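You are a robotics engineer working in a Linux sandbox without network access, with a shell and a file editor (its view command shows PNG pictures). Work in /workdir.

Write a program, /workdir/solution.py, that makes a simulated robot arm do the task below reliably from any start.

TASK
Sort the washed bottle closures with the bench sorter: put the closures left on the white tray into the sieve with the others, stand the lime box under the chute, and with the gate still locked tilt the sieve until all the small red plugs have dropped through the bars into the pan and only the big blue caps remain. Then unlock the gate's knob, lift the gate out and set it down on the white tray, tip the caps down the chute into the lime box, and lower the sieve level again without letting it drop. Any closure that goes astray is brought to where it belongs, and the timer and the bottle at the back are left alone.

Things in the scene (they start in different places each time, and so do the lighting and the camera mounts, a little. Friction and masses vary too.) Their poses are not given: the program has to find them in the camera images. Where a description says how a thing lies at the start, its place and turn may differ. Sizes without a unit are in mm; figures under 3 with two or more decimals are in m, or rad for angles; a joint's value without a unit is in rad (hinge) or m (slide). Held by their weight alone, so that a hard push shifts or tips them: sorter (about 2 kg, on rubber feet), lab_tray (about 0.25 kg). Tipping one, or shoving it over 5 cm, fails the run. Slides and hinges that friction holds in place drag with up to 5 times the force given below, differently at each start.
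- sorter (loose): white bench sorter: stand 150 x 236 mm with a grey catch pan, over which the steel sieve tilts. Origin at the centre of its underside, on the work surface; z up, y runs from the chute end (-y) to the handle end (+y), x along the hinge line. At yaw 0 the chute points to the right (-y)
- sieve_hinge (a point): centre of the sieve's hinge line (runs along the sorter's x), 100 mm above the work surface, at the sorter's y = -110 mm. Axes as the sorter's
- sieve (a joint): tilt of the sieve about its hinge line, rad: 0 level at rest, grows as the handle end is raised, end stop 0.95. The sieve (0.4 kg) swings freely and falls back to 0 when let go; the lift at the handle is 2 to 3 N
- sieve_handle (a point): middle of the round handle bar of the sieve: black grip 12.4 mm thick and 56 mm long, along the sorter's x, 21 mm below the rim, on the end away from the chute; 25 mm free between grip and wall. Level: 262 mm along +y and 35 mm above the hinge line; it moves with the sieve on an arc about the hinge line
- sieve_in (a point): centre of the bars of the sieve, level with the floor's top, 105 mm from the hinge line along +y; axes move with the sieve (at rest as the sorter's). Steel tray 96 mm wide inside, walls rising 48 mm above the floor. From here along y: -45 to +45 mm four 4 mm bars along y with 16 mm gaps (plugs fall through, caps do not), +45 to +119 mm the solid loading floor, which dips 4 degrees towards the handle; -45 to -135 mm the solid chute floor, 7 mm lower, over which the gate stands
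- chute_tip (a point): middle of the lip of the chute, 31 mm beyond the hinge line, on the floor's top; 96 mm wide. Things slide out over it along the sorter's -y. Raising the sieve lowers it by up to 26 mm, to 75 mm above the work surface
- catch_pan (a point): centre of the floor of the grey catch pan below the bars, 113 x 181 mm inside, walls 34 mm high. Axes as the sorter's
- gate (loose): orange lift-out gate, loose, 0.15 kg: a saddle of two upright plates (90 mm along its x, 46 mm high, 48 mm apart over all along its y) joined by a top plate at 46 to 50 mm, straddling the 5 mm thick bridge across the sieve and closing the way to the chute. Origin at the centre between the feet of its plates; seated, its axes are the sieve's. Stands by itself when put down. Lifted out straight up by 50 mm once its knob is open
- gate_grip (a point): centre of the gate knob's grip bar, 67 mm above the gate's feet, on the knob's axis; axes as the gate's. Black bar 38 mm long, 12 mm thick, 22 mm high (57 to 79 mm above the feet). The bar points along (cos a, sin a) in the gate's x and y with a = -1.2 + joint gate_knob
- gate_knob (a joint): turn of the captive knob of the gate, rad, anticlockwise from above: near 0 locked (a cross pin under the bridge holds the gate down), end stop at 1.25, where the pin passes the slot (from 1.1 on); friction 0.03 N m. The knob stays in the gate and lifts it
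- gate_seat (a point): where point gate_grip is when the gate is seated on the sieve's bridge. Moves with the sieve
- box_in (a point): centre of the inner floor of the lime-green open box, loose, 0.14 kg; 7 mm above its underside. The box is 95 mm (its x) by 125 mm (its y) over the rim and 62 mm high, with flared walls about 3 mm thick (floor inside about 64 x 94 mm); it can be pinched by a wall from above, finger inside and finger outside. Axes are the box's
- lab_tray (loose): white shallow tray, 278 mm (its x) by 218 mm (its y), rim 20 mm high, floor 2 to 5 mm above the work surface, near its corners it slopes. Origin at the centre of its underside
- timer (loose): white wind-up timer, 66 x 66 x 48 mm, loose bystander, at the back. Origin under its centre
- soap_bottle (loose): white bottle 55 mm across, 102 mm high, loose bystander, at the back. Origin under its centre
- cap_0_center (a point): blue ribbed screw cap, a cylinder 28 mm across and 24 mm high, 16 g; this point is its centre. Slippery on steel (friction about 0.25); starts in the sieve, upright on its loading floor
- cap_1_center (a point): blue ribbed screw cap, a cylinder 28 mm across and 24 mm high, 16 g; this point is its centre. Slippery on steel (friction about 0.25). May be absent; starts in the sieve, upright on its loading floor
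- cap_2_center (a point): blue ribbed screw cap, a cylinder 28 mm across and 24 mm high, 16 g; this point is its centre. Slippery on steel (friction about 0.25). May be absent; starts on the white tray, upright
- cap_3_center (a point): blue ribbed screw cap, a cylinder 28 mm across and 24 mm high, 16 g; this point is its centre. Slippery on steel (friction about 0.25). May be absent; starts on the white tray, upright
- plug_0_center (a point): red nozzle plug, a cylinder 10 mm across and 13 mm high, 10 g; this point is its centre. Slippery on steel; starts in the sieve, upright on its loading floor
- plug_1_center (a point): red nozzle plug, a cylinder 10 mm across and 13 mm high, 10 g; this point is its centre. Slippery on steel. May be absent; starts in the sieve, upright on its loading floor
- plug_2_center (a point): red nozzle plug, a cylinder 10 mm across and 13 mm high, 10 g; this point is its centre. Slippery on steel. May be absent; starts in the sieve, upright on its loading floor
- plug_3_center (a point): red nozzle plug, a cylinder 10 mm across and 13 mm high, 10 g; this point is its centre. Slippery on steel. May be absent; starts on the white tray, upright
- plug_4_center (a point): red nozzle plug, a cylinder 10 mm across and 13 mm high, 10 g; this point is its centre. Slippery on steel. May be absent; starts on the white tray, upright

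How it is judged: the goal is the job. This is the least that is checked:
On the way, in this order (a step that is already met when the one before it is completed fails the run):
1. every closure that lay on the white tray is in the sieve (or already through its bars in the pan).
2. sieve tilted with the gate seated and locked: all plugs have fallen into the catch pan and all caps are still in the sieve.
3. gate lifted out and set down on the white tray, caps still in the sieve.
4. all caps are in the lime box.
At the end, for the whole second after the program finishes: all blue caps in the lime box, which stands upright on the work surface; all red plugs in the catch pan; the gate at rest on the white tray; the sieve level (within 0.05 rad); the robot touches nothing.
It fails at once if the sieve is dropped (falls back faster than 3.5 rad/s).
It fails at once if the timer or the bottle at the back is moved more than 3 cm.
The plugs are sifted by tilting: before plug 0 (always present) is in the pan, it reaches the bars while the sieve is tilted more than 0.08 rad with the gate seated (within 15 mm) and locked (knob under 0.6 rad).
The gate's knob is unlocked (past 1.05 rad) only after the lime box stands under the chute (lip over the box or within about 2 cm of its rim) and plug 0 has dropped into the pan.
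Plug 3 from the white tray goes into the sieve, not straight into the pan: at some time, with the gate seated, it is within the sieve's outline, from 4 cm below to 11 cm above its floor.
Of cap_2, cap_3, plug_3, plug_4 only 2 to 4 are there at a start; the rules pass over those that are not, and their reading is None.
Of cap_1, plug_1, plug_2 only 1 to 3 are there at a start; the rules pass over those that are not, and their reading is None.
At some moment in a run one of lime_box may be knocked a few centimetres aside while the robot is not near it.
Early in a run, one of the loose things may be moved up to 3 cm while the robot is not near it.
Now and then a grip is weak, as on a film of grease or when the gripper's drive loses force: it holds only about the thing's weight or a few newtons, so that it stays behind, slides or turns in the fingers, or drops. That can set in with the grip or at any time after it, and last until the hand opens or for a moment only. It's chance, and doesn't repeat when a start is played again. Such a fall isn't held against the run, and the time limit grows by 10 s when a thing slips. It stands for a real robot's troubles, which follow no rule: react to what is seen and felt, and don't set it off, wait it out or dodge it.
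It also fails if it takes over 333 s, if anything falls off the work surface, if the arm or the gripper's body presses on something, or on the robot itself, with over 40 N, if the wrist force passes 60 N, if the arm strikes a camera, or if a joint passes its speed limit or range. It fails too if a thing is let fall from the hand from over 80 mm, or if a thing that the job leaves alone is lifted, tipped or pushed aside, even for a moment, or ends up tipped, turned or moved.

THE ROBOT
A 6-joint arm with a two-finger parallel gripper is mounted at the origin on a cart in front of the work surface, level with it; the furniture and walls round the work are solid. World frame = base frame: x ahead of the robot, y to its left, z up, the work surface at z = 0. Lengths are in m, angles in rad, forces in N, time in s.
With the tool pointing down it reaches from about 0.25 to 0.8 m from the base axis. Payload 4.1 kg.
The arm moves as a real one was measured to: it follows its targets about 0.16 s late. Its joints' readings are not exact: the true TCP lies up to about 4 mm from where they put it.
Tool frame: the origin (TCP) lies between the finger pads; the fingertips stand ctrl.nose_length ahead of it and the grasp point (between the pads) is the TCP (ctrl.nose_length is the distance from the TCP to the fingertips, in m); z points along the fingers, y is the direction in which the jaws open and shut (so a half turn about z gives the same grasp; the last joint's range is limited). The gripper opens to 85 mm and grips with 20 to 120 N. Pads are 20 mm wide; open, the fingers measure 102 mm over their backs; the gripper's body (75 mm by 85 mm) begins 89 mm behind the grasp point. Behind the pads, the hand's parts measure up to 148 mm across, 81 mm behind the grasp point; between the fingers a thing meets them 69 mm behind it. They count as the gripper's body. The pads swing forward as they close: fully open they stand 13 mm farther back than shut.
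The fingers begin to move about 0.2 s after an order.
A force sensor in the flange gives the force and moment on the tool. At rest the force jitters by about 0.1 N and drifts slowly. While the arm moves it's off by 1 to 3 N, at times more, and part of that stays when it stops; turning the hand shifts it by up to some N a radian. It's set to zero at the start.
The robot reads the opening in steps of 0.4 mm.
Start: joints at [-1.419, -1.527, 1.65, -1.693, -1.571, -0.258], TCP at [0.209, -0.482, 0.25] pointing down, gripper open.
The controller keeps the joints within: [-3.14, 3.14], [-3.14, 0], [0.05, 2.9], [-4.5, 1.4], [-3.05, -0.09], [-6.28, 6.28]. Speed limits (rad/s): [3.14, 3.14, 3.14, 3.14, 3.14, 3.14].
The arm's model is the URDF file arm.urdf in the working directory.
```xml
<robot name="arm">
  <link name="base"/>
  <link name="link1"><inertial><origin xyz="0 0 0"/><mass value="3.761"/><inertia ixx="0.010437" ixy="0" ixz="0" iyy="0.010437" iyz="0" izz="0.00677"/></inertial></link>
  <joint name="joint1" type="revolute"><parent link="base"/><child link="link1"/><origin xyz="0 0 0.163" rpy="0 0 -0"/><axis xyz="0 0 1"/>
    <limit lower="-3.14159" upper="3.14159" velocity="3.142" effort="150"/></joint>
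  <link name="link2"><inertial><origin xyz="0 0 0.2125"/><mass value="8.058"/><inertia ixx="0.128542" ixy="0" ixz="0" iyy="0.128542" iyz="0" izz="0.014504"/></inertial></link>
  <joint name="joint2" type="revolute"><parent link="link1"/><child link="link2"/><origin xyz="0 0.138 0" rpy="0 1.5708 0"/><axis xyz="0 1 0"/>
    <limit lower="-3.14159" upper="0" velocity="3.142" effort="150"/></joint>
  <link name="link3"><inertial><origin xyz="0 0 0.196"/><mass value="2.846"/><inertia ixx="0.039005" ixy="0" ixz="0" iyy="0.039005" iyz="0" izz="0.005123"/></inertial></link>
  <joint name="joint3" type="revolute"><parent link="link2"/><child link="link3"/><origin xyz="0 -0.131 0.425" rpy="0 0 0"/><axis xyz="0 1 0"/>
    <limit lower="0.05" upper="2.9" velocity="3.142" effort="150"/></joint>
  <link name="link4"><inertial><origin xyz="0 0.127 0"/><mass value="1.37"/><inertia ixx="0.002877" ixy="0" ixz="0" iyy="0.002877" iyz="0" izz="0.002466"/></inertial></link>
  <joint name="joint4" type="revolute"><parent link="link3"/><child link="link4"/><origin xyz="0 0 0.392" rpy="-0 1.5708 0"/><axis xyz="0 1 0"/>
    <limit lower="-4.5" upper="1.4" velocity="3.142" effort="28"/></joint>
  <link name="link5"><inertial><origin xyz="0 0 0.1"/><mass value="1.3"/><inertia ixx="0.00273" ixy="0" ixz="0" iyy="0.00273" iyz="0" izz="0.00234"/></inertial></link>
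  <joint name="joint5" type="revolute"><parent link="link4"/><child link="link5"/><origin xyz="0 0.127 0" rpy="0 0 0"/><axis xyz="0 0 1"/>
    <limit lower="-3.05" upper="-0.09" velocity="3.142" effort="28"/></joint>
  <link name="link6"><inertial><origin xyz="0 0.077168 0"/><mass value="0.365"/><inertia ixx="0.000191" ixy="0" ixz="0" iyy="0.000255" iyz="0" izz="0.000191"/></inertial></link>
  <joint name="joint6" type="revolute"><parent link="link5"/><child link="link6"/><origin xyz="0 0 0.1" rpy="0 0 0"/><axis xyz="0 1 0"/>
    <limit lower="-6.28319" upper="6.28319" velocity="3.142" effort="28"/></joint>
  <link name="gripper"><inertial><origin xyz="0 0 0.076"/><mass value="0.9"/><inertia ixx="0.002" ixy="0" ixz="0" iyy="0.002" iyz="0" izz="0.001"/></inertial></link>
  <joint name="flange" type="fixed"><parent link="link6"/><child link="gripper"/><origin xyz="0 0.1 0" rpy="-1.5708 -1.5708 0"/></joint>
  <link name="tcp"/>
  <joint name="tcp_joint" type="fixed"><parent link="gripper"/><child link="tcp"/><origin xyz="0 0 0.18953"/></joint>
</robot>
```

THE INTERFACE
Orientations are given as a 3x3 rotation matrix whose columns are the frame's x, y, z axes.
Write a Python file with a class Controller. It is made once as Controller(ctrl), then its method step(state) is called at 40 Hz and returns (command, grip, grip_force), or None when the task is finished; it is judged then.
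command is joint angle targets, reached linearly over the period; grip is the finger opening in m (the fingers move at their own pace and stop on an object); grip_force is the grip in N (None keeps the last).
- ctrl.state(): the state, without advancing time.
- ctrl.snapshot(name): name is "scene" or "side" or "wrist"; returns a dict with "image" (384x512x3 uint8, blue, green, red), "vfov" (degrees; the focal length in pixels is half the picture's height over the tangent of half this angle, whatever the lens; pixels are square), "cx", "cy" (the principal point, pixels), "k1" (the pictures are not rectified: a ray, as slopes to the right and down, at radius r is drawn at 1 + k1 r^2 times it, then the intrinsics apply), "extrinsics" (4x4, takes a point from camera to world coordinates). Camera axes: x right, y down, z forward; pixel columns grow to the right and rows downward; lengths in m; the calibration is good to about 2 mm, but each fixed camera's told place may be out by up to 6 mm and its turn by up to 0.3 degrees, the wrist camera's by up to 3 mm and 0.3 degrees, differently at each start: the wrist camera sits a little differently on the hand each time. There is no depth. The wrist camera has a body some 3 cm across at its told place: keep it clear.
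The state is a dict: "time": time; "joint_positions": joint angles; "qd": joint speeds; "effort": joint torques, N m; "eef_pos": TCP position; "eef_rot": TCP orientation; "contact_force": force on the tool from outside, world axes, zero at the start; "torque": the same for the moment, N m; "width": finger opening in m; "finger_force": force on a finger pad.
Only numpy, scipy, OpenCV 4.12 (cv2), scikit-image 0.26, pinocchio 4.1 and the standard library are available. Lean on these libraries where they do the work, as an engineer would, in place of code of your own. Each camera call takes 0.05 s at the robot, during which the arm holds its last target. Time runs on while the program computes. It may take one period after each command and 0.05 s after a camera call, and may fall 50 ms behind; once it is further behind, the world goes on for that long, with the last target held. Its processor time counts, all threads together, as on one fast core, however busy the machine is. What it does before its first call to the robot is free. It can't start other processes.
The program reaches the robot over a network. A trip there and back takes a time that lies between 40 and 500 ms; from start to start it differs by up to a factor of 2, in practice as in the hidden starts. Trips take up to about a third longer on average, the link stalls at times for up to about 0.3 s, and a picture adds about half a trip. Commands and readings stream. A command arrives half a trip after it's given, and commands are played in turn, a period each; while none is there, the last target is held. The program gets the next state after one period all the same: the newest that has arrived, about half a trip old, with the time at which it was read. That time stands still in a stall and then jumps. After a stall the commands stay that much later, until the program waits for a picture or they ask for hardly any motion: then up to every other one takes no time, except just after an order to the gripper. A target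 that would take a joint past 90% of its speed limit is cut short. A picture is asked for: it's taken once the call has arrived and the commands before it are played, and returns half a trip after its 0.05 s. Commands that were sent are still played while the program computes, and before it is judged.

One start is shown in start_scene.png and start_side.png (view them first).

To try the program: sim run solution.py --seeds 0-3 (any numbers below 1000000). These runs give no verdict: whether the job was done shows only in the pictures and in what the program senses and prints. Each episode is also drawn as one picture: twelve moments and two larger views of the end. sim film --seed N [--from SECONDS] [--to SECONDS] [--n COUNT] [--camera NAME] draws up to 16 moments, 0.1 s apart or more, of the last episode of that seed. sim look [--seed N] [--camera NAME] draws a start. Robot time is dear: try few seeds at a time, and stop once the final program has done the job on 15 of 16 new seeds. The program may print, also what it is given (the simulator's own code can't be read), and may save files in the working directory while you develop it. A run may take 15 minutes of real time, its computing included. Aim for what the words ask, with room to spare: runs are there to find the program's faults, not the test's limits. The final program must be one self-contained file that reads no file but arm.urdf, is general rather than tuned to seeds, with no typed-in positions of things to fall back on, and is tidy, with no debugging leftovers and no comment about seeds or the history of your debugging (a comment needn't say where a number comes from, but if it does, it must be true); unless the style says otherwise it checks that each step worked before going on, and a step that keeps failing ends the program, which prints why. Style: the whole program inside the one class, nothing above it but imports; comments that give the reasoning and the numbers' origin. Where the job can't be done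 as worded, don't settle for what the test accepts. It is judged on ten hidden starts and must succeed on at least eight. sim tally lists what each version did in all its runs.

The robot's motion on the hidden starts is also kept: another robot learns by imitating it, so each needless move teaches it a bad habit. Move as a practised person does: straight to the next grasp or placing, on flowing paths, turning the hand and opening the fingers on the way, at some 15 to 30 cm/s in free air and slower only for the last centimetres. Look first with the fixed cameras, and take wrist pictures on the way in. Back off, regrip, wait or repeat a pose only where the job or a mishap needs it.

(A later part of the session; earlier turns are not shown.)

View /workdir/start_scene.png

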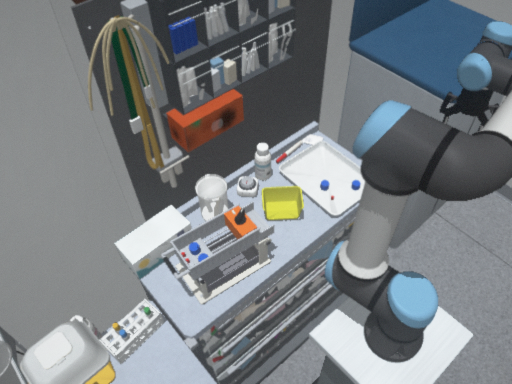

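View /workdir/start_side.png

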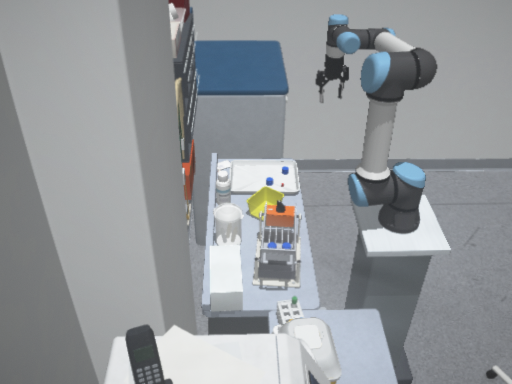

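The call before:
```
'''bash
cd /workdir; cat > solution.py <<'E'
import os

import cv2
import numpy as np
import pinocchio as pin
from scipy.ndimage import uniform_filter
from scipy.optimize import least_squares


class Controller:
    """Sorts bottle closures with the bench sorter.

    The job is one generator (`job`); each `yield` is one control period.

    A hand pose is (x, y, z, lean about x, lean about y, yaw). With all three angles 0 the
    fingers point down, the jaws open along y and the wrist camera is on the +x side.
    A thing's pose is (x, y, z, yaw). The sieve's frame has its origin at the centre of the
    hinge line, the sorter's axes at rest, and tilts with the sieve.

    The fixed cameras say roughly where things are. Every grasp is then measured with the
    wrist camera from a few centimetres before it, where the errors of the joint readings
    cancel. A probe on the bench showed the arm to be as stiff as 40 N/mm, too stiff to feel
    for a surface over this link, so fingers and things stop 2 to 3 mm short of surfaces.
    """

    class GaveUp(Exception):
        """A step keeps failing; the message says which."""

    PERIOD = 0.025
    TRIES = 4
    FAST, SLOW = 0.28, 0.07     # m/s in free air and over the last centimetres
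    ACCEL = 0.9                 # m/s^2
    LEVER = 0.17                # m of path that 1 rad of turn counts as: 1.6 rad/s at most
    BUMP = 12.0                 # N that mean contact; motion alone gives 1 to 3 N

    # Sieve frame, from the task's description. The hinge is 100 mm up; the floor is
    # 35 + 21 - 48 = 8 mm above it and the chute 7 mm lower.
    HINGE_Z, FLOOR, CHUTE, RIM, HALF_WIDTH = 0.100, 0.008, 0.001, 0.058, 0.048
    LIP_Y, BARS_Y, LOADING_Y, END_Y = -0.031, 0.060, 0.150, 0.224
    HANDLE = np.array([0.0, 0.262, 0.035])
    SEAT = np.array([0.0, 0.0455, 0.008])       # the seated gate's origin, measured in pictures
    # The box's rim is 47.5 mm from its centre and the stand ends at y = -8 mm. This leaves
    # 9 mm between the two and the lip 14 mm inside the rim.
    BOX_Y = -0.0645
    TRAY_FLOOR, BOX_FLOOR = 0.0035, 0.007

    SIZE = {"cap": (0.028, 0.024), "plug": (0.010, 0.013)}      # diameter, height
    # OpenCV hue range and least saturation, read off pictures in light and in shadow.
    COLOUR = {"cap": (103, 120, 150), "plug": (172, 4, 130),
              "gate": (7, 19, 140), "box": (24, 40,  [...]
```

        """True if the fingers have closed through where the thing in hand was."""
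        return self.held is not None and self.state["width"] < 0.3 * self.held

    def release(self, opening):
        """Open the fingers and wait until they are seen to move."""
        self.held, self.opening = None, opening
        parted = min(self.state["width"] + 0.003, opening - 0.002)
        for _ in range(60):
            yield
            if self.state["width"] > parted:
                return

    # ------------------------------------------------------------------ cameras

    def picture(self, name):
        shot = self.ctrl.snapshot(name)
        rot, at = shot["extrinsics"][:3, :3], shot["extrinsics"][:3, 3]
        return {"image": shot["image"], "hsv": cv2.cvtColor(shot["image"], cv2.COLOR_BGR2HSV),
                "f": shot["image"].shape[0] / 2 / np.tan(np.radians(shot["vfov"]) / 2),
                "centre": np.array([shot["cx"], shot["cy"]]), "k1": shot["k1"], "rot": rot,
                "at": at + rot @ self.camera_shift * (name == "wrist"), "wrist": name == "wrist"}

    @staticmethod
    def slopes_of(pic, points):
        p = (np.asarray(points) - pic["at"]) @ pic["rot"]
        return p[..., :2] / p[..., 2:]

    def project(self, pic, points):
        s = self.slopes_of(pic, points)
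        return s * (1 + pic["k1"] * (s ** 2).sum(-1, keepdims=True)) * pic["f"] + pic["centre"]

    @staticmethod
    def slopes_at(pic, pixels):
        drawn = s = (np.asarray(pixels, float) - pic["centre"]) / pic["f"]
        for _ in range(4):
            s = drawn / (1 + pic["k1"] * (s ** 2).sum(-1, keepdims=True))
        return s

    def ray(self, pic, pixel):
        """The world direction of a pixel, of length 1 along the camera's axis."""
        return pic["rot"] @ np.r_[self.slopes_at(pic, pixel), 1]

    def hit(self, pic, pixel, z):
        ray = self.ray(pic, pixel)
        return pic["at"] + ray * (z - pic["at"][2]) / ray[2]

    def sample(self, pic, image, points):
        uv = self.project(pic, points).astype(np.float32)
        return cv2.remap(image, uv[..., 0], uv[..., 1], cv2.INTER_LINEAR,
                         borderMode=cv2.BORDER_REPLICATE)

    def calibrate(self, pic):
        """Find where the wrist camera really sits from the inner edges of the open pads.

        The pads are black, 20 mm wide and 85 mm apart. Their visible tips are 3.3 mm ahead
        of the TCP: the mean over 30 pictures of the start pose.
        """
        at, rot = self.state["eef_pos"], self.state["eef_rot"]
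        value = pic["hsv"][..., 2].astype(float)
        edges = []
        for side in (-1, 1):
            corners = at + np.array([[0.02, side * 0.0425, 0.0033], [-0.01, side * 0.0425, 0.0033],
                                     [-0.01, side * 0.0425, -0.04]]) @ rot.T
            u, v = self.project(pic, corners).T
            found = []
            for row in range(int(v[1]) - 20, int(v[1]) + 55):
                columns = int(np.interp(row, v, u)) - side * np.arange(-12, 13)
                line = value[row, columns]      # from the pad towards the gap
                dark = np.flatnonzero(line < 0.45 * np.median(line[-4:]))
                if len(dark) and 1 <= dark[-1] < len(line) - 3:
                    k = dark[-1]
                    light = (line[k:k + 2] - line[k - 1]) / max(line[k + 2] - line[k - 1], 1)
                    found.append((columns[k] - side * (1.5 - light.clip(0, 1).sum()), row))
            edges.append((corners, np.reshape(found, (-1, 2))))

        def misfit(shift_mm):
            moved = dict(pic, at=pic["at"] + pic["rot"] @ shift_mm / 1000)
            errors = [shift_mm / 3]
            for corners, found in edges:
                u, v = self.project(moved, corners).T
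                errors.append(np.interp(found[:, 1], v, u) - found[:, 0])
            return np.concatenate(errors)

        shift = least_squares(misfit, np.zeros(3), loss="soft_l1", f_scale=0.5).x
        self.camera_shift = shift.clip(-4, 4) / 1000

    def blobs(self, pic, what, least):
        """The patches of a thing's colour as arrays of pixels, largest first."""
        low, high, saturation = self.COLOUR[what]
        floor = (saturation - (0 if pic["wrist"] else 25), 35)
        mask = cv2.inRange(pic["hsv"], (low, *floor), (high if high > low else 180, 255, 255))
        if high < low:
            mask |= cv2.inRange(pic["hsv"], (0, *floor), (high, 255, 255))
        _, labels, stats, _ = cv2.connectedComponentsWithStats(mask)
        patches = []
        for i in 1 + np.flatnonzero(stats[1:, 4] >= least):
            u, v, w, h, _ = stats[i]
            patches.append(np.argwhere(labels[v:v + h, u:u + w] == i)[:, ::-1] + [u, v])
        return sorted(patches, key=len, reverse=True)

    # ------------------------------------------------------------------ finding things

    def shape(self, what):
        """Points whose convex hull is the box (long side along its x) or the gate's body."""
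        if what == "box":
            return np.vstack([self.ring(0.0505, 0.0355, 0.012, 0.062),
                              self.ring(0.0505, 0.0355, 0.012, 0.058),
                              self.ring(0.040, 0.025, 0.010, 0.0)])
        return np.array([[x, y, z] for x in (-0.045, 0.045) for y in (-0.024, 0.024)
                         for z in (0, 0.05)])

    def outline(self, pic, what, centre):
        """Points on the convex outline of a thing's colour round `centre`, as ray slopes."""
        radius = 0.10 * pic["f"] / np.linalg.norm(centre - pic["at"])
        middle = self.project(pic, centre)
        mask = np.zeros(pic["image"].shape[:2], np.uint8)
        for patch in self.blobs(pic, what, 40):
            if np.linalg.norm(patch.mean(0) - middle) < radius:
                mask[patch[:, 1], patch[:, 0]] = 1
        mask = cv2.morphologyEx(mask, cv2.MORPH_OPEN, np.ones((2, 2), np.uint8), anchor=(0, 0))
        mask = np.roll(mask, (1, 1), (0, 1))
        contours = cv2.findContours(mask, cv2.RETR_EXTERNAL, cv2.CHAIN_APPROX_NONE)[0]
        if mask.sum() < 100:
            return np.empty((0, 2))
        pixels = np.vstack(contours)[:, 0].astype(float)
        keep = self.outside(pixels, pixels) > -1.3
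        keep &= np.all((pixels > 2) & (pixels < np.array(mask.shape[::-1]) - 3), axis=1)
        return self.slopes_at(pic, pixels[keep][::1 + keep.sum() // 120])

    @staticmethod
    def outside(points, cloud):
        """Signed distance of 2D points from the convex hull of a cloud."""
        hull = cloud[cv2.convexHull(cloud.astype(np.float32), returnPoints=False)[:, 0]]
        edges = np.roll(hull, -1, axis=0) - hull
        normals = edges[:, ::-1] * [1, -1] / (np.linalg.norm(edges, axis=1)[:, None] + 1e-12)
        return (points @ normals.T - (hull * normals).sum(1)).max(1)

    def fit(self, pics, what, guess, turns=(0,), height_spread=0.001):
        """Fit a thing's pose to its outline in the pictures; None if they don't agree.

        Outline points inside the model count little: something may be hiding it there.
        """
        shape = self.shape(what)
        views = [(pic, self.outline(pic, what, guess[:3] + [0, 0, 0.03])) for pic in pics]
        views = [(pic, points * pic["f"]) for pic, points in views if len(points) > 25]
        if not views:
            return None
        units = np.array([0.001, 0.001, 0.001, 0.02])

        def distances(x):
            cloud = self.world(guess + x * units, shape)
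            # Contour pixels' centres lie about 0.4 px inside the true edge.
            return np.concatenate([self.outside(points, self.slopes_of(pic, cloud) * pic["f"])
                                   for pic, points in views]) + 0.4

        def misfit(x):
            d = distances(x)
            cost = np.where(d > 0, 2 * (np.sqrt(1 + d * d) - 1), np.log1p(d * d))
            return np.r_[np.sign(d) * np.sqrt(cost), 3 * x[2] * units[2] / height_spread]

        best = min((least_squares(misfit, [0.1, 0.1, 0.1, turn / units[3] + 0.1], method="lm",
                                  x_scale=1.0, ftol=1e-3, diff_step=1e-3, max_nfev=150)
                    for turn in turns), key=lambda result: result.cost)
        tolerance = 1.2 if len(views) == 1 else 2.2
        if np.mean(abs(distances(best.x)) < tolerance) < 0.55:
            return None
        return guess + best.x * units

    def cross(self, pics, pixels):
        """Where the rays of two pictures pass each other, and by how much they miss."""
        a, b = (self.ray(pic, pixel) for pic, pixel in zip(pics, pixels))
        s, t = np.linalg.lstsq(np.c_[a, -b], pics[1]["at"] - pics[0]["at"], rcond=None)[0]
        p, q = pics[0]["at"] + s * a, pics[1]["at"] + t * b
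        return (p + q) / 2, np.linalg.norm(p - q)

    def find(self, pics, what, any_height=False):
        """Search both fixed pictures for the box or the gate, within the arm's reach."""
        for a in self.blobs(pics[0], what, 60)[:4]:
            for b in self.blobs(pics[1], what, 60)[:4]:
                at, miss = self.cross(pics, [a.mean(0), b.mean(0)])
                if miss > 0.04 or not -0.02 < at[2] < 0.22 or np.hypot(*at[:2]) > 0.72:
                    continue
                z = 0.0 if what == "box" else self.HINGE_Z + self.SEAT[2]
                guess = np.r_[at[:2], at[2] - 0.03 if any_height else z, 0]
                pose = self.fit(pics, what, guess, (0, -1.05, 1.05), 0.05 if any_height else 0.001)
                if pose is not None:
                    return pose
        return None

    def find_tray(self, pics):
        """Match the tray's rectangle to brightness edges in top views at rim height.

        The tray lies on the far side of the box from the sorter. Red light is used because
        the bench is bluish.
        """
        cell, cells = 0.004, np.arange(-70, 71)
        middle = self.box[:2] + 0.22 * self.turn_z(self.sorter[3])[:2, :2] @ [0, -1]
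        grid = np.stack([*np.meshgrid(cells * cell, cells * cell, indexing="ij"),
                         np.full((len(cells),) * 2, 0.018)], axis=-1)
        reds = [np.log(pic["image"][..., 2].astype(np.float32) + 10) for pic in pics]
        half_x, half_y = round(0.139 / cell), round(0.109 / cell)
        best = (-np.inf, None)
        for yaw in np.arange(-0.4, 0.41, 0.05):
            frame = np.r_[middle, 0, yaw]
            score = 0
            for pic, red in zip(pics, reds):
                top = self.sample(pic, red, self.world(frame, grid))
                for axis, half, length in ((0, half_x, half_y), (1, half_y, half_x)):
                    rise = np.tanh(np.gradient(top, axis=axis) / 0.04)
                    rise = uniform_filter(rise, np.roll([1, 2 * length - 5], axis))
                    score = score + np.roll(rise, half, axis) - np.roll(rise, -half, axis)
            score = score[half_x:-half_x, half_y:-half_y]
            i, j = np.unravel_index(score.argmax(), score.shape)
            if score.max() > best[0]:
                centre = self.world(frame, grid[i + half_x, j + half_y])
                best = (score.max(), np.r_[centre[:2], 0, yaw])
        if best[0] < 1.5:       # of 8 for four clean edges in both pictures
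            raise self.GaveUp("the fixed cameras don't show the white tray")
        return best[1]

    def update_box(self, pics):
        """Refit the box, which may have been knocked since it was last seen."""
        pose = self.fit(pics, "box", np.r_[self.box[:2], 0, self.box[3]])
        if pose is None or np.linalg.norm(pose[:2] - self.box[:2]) > 0.01:
            pose = self.fit(pics, "box", np.r_[self.box[:2], 0, self.box[3]], (0, -0.8, 0.8, 1.6))
        if pose is not None:
            self.box = pose
        return pose is not None

    def update_gate(self, pic, height_known=True):
        pose = self.fit([pic], "gate", self.gate, (0,), 0.001 if height_known else 0.05)
        if pose is not None:
            self.gate = pose
        return pose is not None

    def update_sorter(self, pic):
        """Refit the sorter from above: by the seated gate, with the handle for the yaw."""
        if not self.gate_seated:
            self.update_handle(pic)
            return
        self.gate[2] = self.HINGE_Z + self.SEAT[2]
        if not self.update_gate(pic):
            return
        self.sorter = np.r_[self.world(self.gate, -self.SEAT)[:2], self.HINGE_Z, self.gate[3]]
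        handle = self.find_handle(pic)
        if handle is not None:
            along = handle - self.gate[:3]
            frame = np.r_[self.gate[:3], np.arctan2(-along[0], along[1])]
            self.sorter = np.r_[self.world(frame, -self.SEAT)[:2], self.HINGE_Z, frame[3]]

    def update_handle(self, pic):
        """Shift the sorter so that its handle is where the picture shows it."""
        handle = self.find_handle(pic)
        if handle is not None:
            self.sorter[:2] += (handle - self.world(self.sorter, self.HANDLE))[:2]
        return handle is not None

    def find_handle(self, pic):
        """The centre of the black grip: a 56 x 12.4 mm bar darker than all four sides."""
        cell = 0.0005
        x, y = np.meshgrid(np.arange(-110, 111) * cell, np.arange(-64, 65) * cell, indexing="ij")
        grid = self.world(self.sorter, self.HANDLE + np.stack([x, y, 0 * x], axis=-1))
        top = self.sample(pic, np.log(pic["hsv"][..., 2].astype(np.float32) + 8), grid)
        # Seen at a slant, the round bar covers more than its thickness of this level plane.
        view = self.local(self.sorter, pic["at"]) - self.HANDLE
        half_y = 0.0062 * np.hypot(view[1], view[2]) / view[2] / cell
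        score = 0
        for axis, half, length in ((0, 56, 12), (1, half_y, 96)):
            rise = np.roll(top, -2, axis) - np.roll(top, 2, axis)
            rise = uniform_filter(np.tanh(rise / 0.7), np.roll([3, length], axis))
            half = int(round(half))
            score = score + np.roll(rise, -half, axis) - np.roll(rise, half, axis)
        score = score[60:-60, 22:-22]
        i, j = np.unravel_index(score.argmax(), score.shape)
        return grid[i + 60, j + 22] if score.max() > 1.5 else None      # of 4

    def knob_direction(self, pic):
        """The bar's angle on the gate, from the white mark 12.5 mm out on its top."""
        angles = np.arange(-1.5, 0.35, 0.02)
        arc = np.c_[0.0125 * np.cos(angles), 0.0125 * np.sin(angles), np.full(len(angles), 0.079)]
        white = self.sample(pic, pic["image"].min(2), self.world(self.gate, arc)[None])[0]
        return angles[white > (int(white.max()) + int(white.min())) / 2].mean() \
            if np.ptp(white) > 30 else -1.2

    def closures(self, pic):
        """The closures in a picture, each placed on the first surface that its ray meets."""
        found = []
        for kind, (diameter, height) in self.SIZE.items():
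            for patch in self.blobs(pic, kind, 20 if pic["wrist"] else 4):
                on, at = self.support(pic, patch.mean(0), kind, len(patch))
                if on is None:
                    continue
                # Sizes in units of the diameter. One closure covers 0.8 to 1.5 of its square.
                pixels = diameter * pic["f"] / ((at - pic["at"]) @ pic["rot"][:, 2])
                area = len(patch) / pixels ** 2
                thickness = (min(cv2.minAreaRect(patch.astype(np.float32))[1]) + 1) / pixels
                partly_hidden = on in ("sieve", "chute", "box", "pan")
                if area < (0.2 if partly_hidden else 0.5) or area > (6 if partly_hidden else 3.2) \
                        or thickness < (0.4 if partly_hidden else 0.7):
                    continue
                count = max(1, int(area / (1.05 if kind == "cap" else 1.4) + 0.35))
                centres = [patch.mean(0)]
                if count > 1 and pic["wrist"]:
                    centres = cv2.kmeans(patch.astype(np.float32), count, None,
                                         (cv2.TERM_CRITERIA_MAX_ITER, 15, 0), 2,
                                         cv2.KMEANS_PP_CENTERS)[2]
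                found += [{"kind": kind, "on": on, "at": self.hit(pic, centre, at[2])}
                          for centre in centres]
        return found

    def support(self, pic, pixel, kind, area):
        """What a closure seen at this pixel rests on, and its centre; None off the work."""
        diameter, height = self.SIZE[kind]
        rot = self.turn_z(self.sorter[3]) @ pin.exp3(np.array([self.tilt, 0, 0]))
        eye, ray = (pic["at"] - self.sorter[:3]) @ rot, self.ray(pic, pixel) @ rot
        gate_y = self.SEAT[1] + np.array([-0.024, 0.024])
        levels = [("gate", self.RIM, *gate_y)] if self.gate_seated else []
        levels += [("sieve", self.floor_height(0.19), self.LOADING_Y, self.END_Y + 0.008),
                   ("bars", self.FLOOR, self.BARS_Y, self.LOADING_Y + 0.002),
                   ("chute", self.CHUTE, self.LIP_Y, self.BARS_Y + 0.004)]
        for name, z, low, high in levels:
            depth = (z + height / 2 - eye[2]) / ray[2]
            p = eye + depth * ray
            if depth > 0 and abs(p[0]) < self.HALF_WIDTH + 0.002 and low < p[1] < high:
                # A plug seen through the bars looks too small to be lying on them.
                if name == "bars" and kind == "plug" \
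                        and area < 0.75 * (diameter * pic["f"] / depth) ** 2:
                    break
                return "sieve" if name == "bars" else name, self.sorter[:3] + rot @ p
        at = self.hit(pic, pixel, self.BOX_FLOOR + height / 2)
        if np.all(abs(self.local(self.box, at)[:2]) < [0.058, 0.043]):
            return "box", at
        if np.all(abs(self.local(self.sorter, at)[:2] - [0, 0.105]) < [0.075, 0.118]):
            return "pan", at
        at = self.hit(pic, pixel, self.TRAY_FLOOR + height / 2)
        if np.all(abs(self.local(self.tray, at)[:2]) < [0.139, 0.109]):
            return "tray", at
        at = self.hit(pic, pixel, height / 2)
        # The bench is taken to be what lies between and just round the tray and the sorter.
        work = np.vstack([self.world(self.tray, self.ring(0.139, 0.109, 0.015, 0)),
                          self.world(self.sorter, self.ring(0.075, 0.15, 0.04, 0) + [0, 0.14, 0])])
        if pic["wrist"] and self.outside(at[None, :2], work[:, :2])[0] < 0:
            return "bench", at
        return None, at

    def note(self, pic):
        """Bring the list of misplaced closures up to date; returns all closures seen."""
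        seen = self.closures(pic)
        if pic["wrist"]:
            if self.held is not None:
                hand = self.project(pic, self.backed_off(self.pose, -0.015)[:3])
                seen = [c for c in seen if np.linalg.norm(self.project(pic, c["at"]) - hand) > 28]
            seen = [c for c in seen if np.linalg.norm(c["at"][:2] - pic["at"][:2]) < 0.3]
            # What should be in plain view, above the fingers in the picture, is seen anew.
            for old in list(self.to_fetch):
                u, v = self.project(pic, old["at"])
                if 20 < u < 492 and 20 < v < 215 \
                        and np.linalg.norm(old["at"][:2] - pic["at"][:2]) < 0.18:
                    self.forget(old)
        earlier = list(self.to_fetch)
        for c in seen:
            home = ("sieve", "pan") if c["kind"] == "plug" or self.gate_seated \
                else ("sieve", "pan", "box", "chute")
            if c["on"] in home or not (pic["wrist"] or c["on"] == "tray"):
                continue
            for old in earlier:
                if old["kind"] == c["kind"] and np.linalg.norm(old["at"] - c["at"]) < 0.025:
                    self.forget(old)
            self.to_fetch.append(c)
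        return seen

    def forget(self, item):
        self.to_fetch = [c for c in self.to_fetch if c is not item]

    # ------------------------------------------------------------------ geometry

    @staticmethod
    def turn_z(angle):
        c, s = np.cos(angle), np.sin(angle)
        return np.array([[c, -s, 0], [s, c, 0], [0, 0, 1]])

    def world(self, frame, points):
        return np.asarray(points) @ self.turn_z(frame[3]).T + frame[:3]

    def local(self, frame, points):
        return (np.asarray(points) - frame[:3]) @ self.turn_z(frame[3])

    def rotation(self, pose):
        return pin.exp3(np.array([pose[3], pose[4], 0.0])) @ self.turn_z(pose[5]) * [1, -1, -1]

    def backed_off(self, pose, distance):
        """A hand pose drawn back along the fingers."""
        return np.r_[pose[:3] - distance * self.rotation(pose)[:, 2], pose[3:]]

    @staticmethod
    def wrap(angle, period=2 * np.pi):
        return (angle + period / 2) % period - period / 2

    def nearest_yaw(self, yaw, to):
        """Of a yaw and its half turns, the one nearest to another."""
        return to + self.wrap(yaw - to, np.pi)

    @staticmethod
    def line(a, b):
        return np.linspace(a, b, 2 + int(np.linalg.norm(np.subtract(a, b)) / 0.008))

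    @staticmethod
    def ring(half_x, half_y, radius, z):
        """Points round a rectangle's corners at a radius; a circle if it has no size."""
        a = (np.arange(16) + 0.5) * np.pi / 8
        c, s = np.cos(a), np.sin(a)
        return np.c_[half_x * np.sign(c) + radius * c, half_y * np.sign(s) + radius * s,
                     np.full(16, z)]
E
cat > dev/off.py <<'E'
import sys,time,glob;sys.path.insert(0,'.')
from lib import *
import solution
class Fake:
    nose_length=.019
    def __init__(s,q): s.q=q
    def snapshot(s,n): return s.q.pop(0)
def draw(c,pic,seen=()):
    k=2;im=cv2.resize(pic['image'],None,fx=k,fy=k,interpolation=cv2.INTER_CUBIC)
    def P(p): return np.nan_to_num((c.project(pic,p)+.5)*k-.5).clip(-5000,5000)
    def poly(p,col): cv2.polylines(im,[cv2.convexHull((P(p)*16).astype(np.int32))],True,col,1,cv2.LINE_AA,4)
    if c.box is not None: poly(c.world(c.box,c.shape('box')),(255,0,255))
    if c.gate is not None: poly(c.world(c.gate,c.shape('gate')),(255,255,0))
    if c.tray is not None: poly(c.world(c.tray,c.ring(.125,.095,.014,.02)),(0,0,255))
    if c.sorter is not None:
      for p in P(np.vstack([c.sorter_points(),c.world(c.sorter,c.HANDLE+np.array([[-.028,0,0],[0,0,0],[.028,0,0]]))])): cv2.circle(im,tuple(int(round(a)) for a in p),1,(0,255,0),-1)
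    for s in seen:
        p=tuple(int(round(a)) for a in P(s['at']));cv2.drawMarker(im,p,(0,255,255),cv2.MARKER_CROSS,8);cv2.putText(im,s['on'],(p[0]+6,p[1]-6),0,.45,(0,255,255))
    return im
def tile(ims,n):
    ims=ims+[ims[0]*0]*(-len(ims)%n);return np.vstack([np.hstack(ims[i:i+n]) for i in range(0,len(ims),n)])
if __name__=='__main__':
    ims=[]
    for f in sorted(glob.glob('data/p2_*'))+['data/p1_0.pkl']:
        P,L=pickle.load(open(f,'rb'));c=solution.Controller(Fake(list(P)));c.state=L[0][0]
        t=time.process_time();c.first_look();print(f,time.process_time()-t,c.camera_shift,c.sorter,c.box,c.tray,[(a['kind'],a['at']) for a in c.to_fetch])
        c.ctrl.q=[P[0]];ims.append(draw(c,c.picture('scene'),c.to_fetch)[200:680,200:820])
    cv2.imwrite('pics/a.png',tile(ims,3));ims=[]
    for k,w in enumerate([p for p in P if p['name']=='wrist'][2:]):
        c.ctrl.q=[w];pic=c.picture('wrist');t=time.process_time()
        ok=c.update_box([pic]);t1=time.process_time();c.update_sorter(pic);t2=time.process_time();seen=c.closures(pic)
        print(k,ok,c.box,c.gate,c.sorter,c.find_handle(pic),c.knob_direction(pic),np.array([t1-t,t2-t1]));print('   free z',c.fit([pic],'gate',c.gate,(0,),.05),c.fit([pic],'box',c.box,(0,),.05))
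        ims.append(draw(c,pic,seen))
    cv2.imwrite('pics/b.png',tile([ims[i] for i in (1,3,4,5)],2))
E
python dev/off.py
```

View /workdir/pics/a.png

View /workdir/pics/b.png

```text
data/p2_11210.pkl 0.15813400300000002 [-0.0001  0.0011 -0.0005] [0.4906 0.1387 0.1    0.0885] [ 0.4558 -0.0035 -0.0002  1.0267] [ 0.4832 -0.2666  0.     -0.    ] [('cap', array([ 0.472 , -0.3056,  0.0155]))]
data/p2_11658.pkl 0.15700830199999993 [-0.0007  0.0021  0.0017] [ 0.4351  0.0302  0.1    -0.0786] [ 0.4985 -0.0589  0.0001  0.4713] [ 0.5692 -0.2982  0.     -0.    ] [('cap', array([ 0.4702, -0.2551,  0.0155]))]
data/p2_11859.pkl 0.137642045 [-0.0001  0.0001  0.0017] [0.4483 0.1342 0.1    0.0275] [ 0.4718 -0.0286  0.0006  0.3237] [ 0.5698 -0.3006  0.     -0.    ] [('cap', array([ 0.467 , -0.3493,  0.0155]))]
data/p2_12815.pkl 0.1461076269999999 [-0.0004 -0.0015 -0.0009] [ 0.4671  0.093   0.1    -0.022 ] [ 0.4436 -0.0393 -0.0005  0.1196] [ 0.4827 -0.2552  0.     -0.    ] [('cap', array([ 0.4899, -0.2103,  0.0155])), ('plug', array([ 0.4744, -0.2882,  0.01  ]))]
data/p1_0.pkl 0.140439443 [-0.0009 -0.0013  0.0004] [ 0.4278  0.0585  0.1    -0.042 ] [ 0.5139 -0.0419 -0.0007  1.9048] [ 0.5574 -0.2751  0.      0.05  ] [('cap', array([ 0.4644, -0.2191,  0.0155]))]
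0 True [ 0.5244 -0.0443  0.      1.8941] [ 0.4297  0.104   0.108  -0.042 ] [ 0.4278  0.0585  0.1    -0.042 ] None -1.2 [0.03  0.002]
   free z None [ 0.5245 -0.0456  0.0022  1.8977]
1 True [ 0.5212 -0.0429 -0.0004  1.8932] [0.4351 0.1092 0.1079 0.0057] [0.4354 0.0637 0.1    0.0057] None -1.2 [0.0064 0.0094]
   free z [0.4299 0.1139 0.1006 0.0007] [ 0.5211 -0.0427 -0.0018  1.8931]
2 True [ 0.5201 -0.0422 -0.0005  1.8958] [0.435  0.108  0.1078 0.0059] [0.4352 0.0625 0.1    0.0059] None -1.1699999999999997 [0.007  0.0104]
   free z [0.4345 0.1084 0.1067 0.0068] [ 0.5201 -0.0426 -0.0038  1.8951]
3 True [ 0.5188 -0.0427 -0.0002  1.8921] [0.4342 0.1077 0.1077 0.0049] [0.4344 0.0622 0.1    0.0049] None -1.1999999999999997 [0.0074 0.01  ]
   free z [0.434  0.108  0.1059 0.0054] [ 0.5191 -0.0434 -0.0058  1.8916]
4 True [ 0.5169 -0.0424 -0.      1.8823] [0.4313 0.1074 0.1076 0.0127] [0.4318 0.0619 0.1    0.0104] [0.429  0.3244 0.135 ] -1.1499999999999997 [0.0073 0.0096]
   free z [0.4293 0.1053 0.1035 0.0095] [ 0.5167 -0.0438 -0.0023  1.8898]
5 True [ 0.5148 -0.0335 -0.0004  1.8609] [ 0.4299  0.1095  0.1076 -0.0175] [0.4306 0.064  0.1    0.0149] [0.4266 0.3255 0.135 ] -1.2099999999999997 [0.0071 0.0093]
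   free z [ 0.4262  0.0992  0.1012 -0.0012] [ 0.5149 -0.0474 -0.0087  1.8739]
6 True [ 0.516  -0.0443 -0.0001  1.8767] [0.4302 0.108  0.1077 0.0073] [0.4303 0.0625 0.1    0.0027] [0.4296 0.3235 0.135 ] -0.9439999999999994 [0.0282 0.01  ]
   free z [0.4328 0.1051 0.1017 0.0089] [ 0.5197 -0.0516 -0.0103  1.9033]
7 True [ 0.5197 -0.0438 -0.0002  1.8966] [0.4342 0.108  0.108  0.0072] [0.4345 0.0625 0.1    0.0072] None -0.32222222222222113 [0.0077 0.0097]
   free z [0.4341 0.1083 0.1077 0.0076] [ 0.5191 -0.0443 -0.006   1.8995]
```

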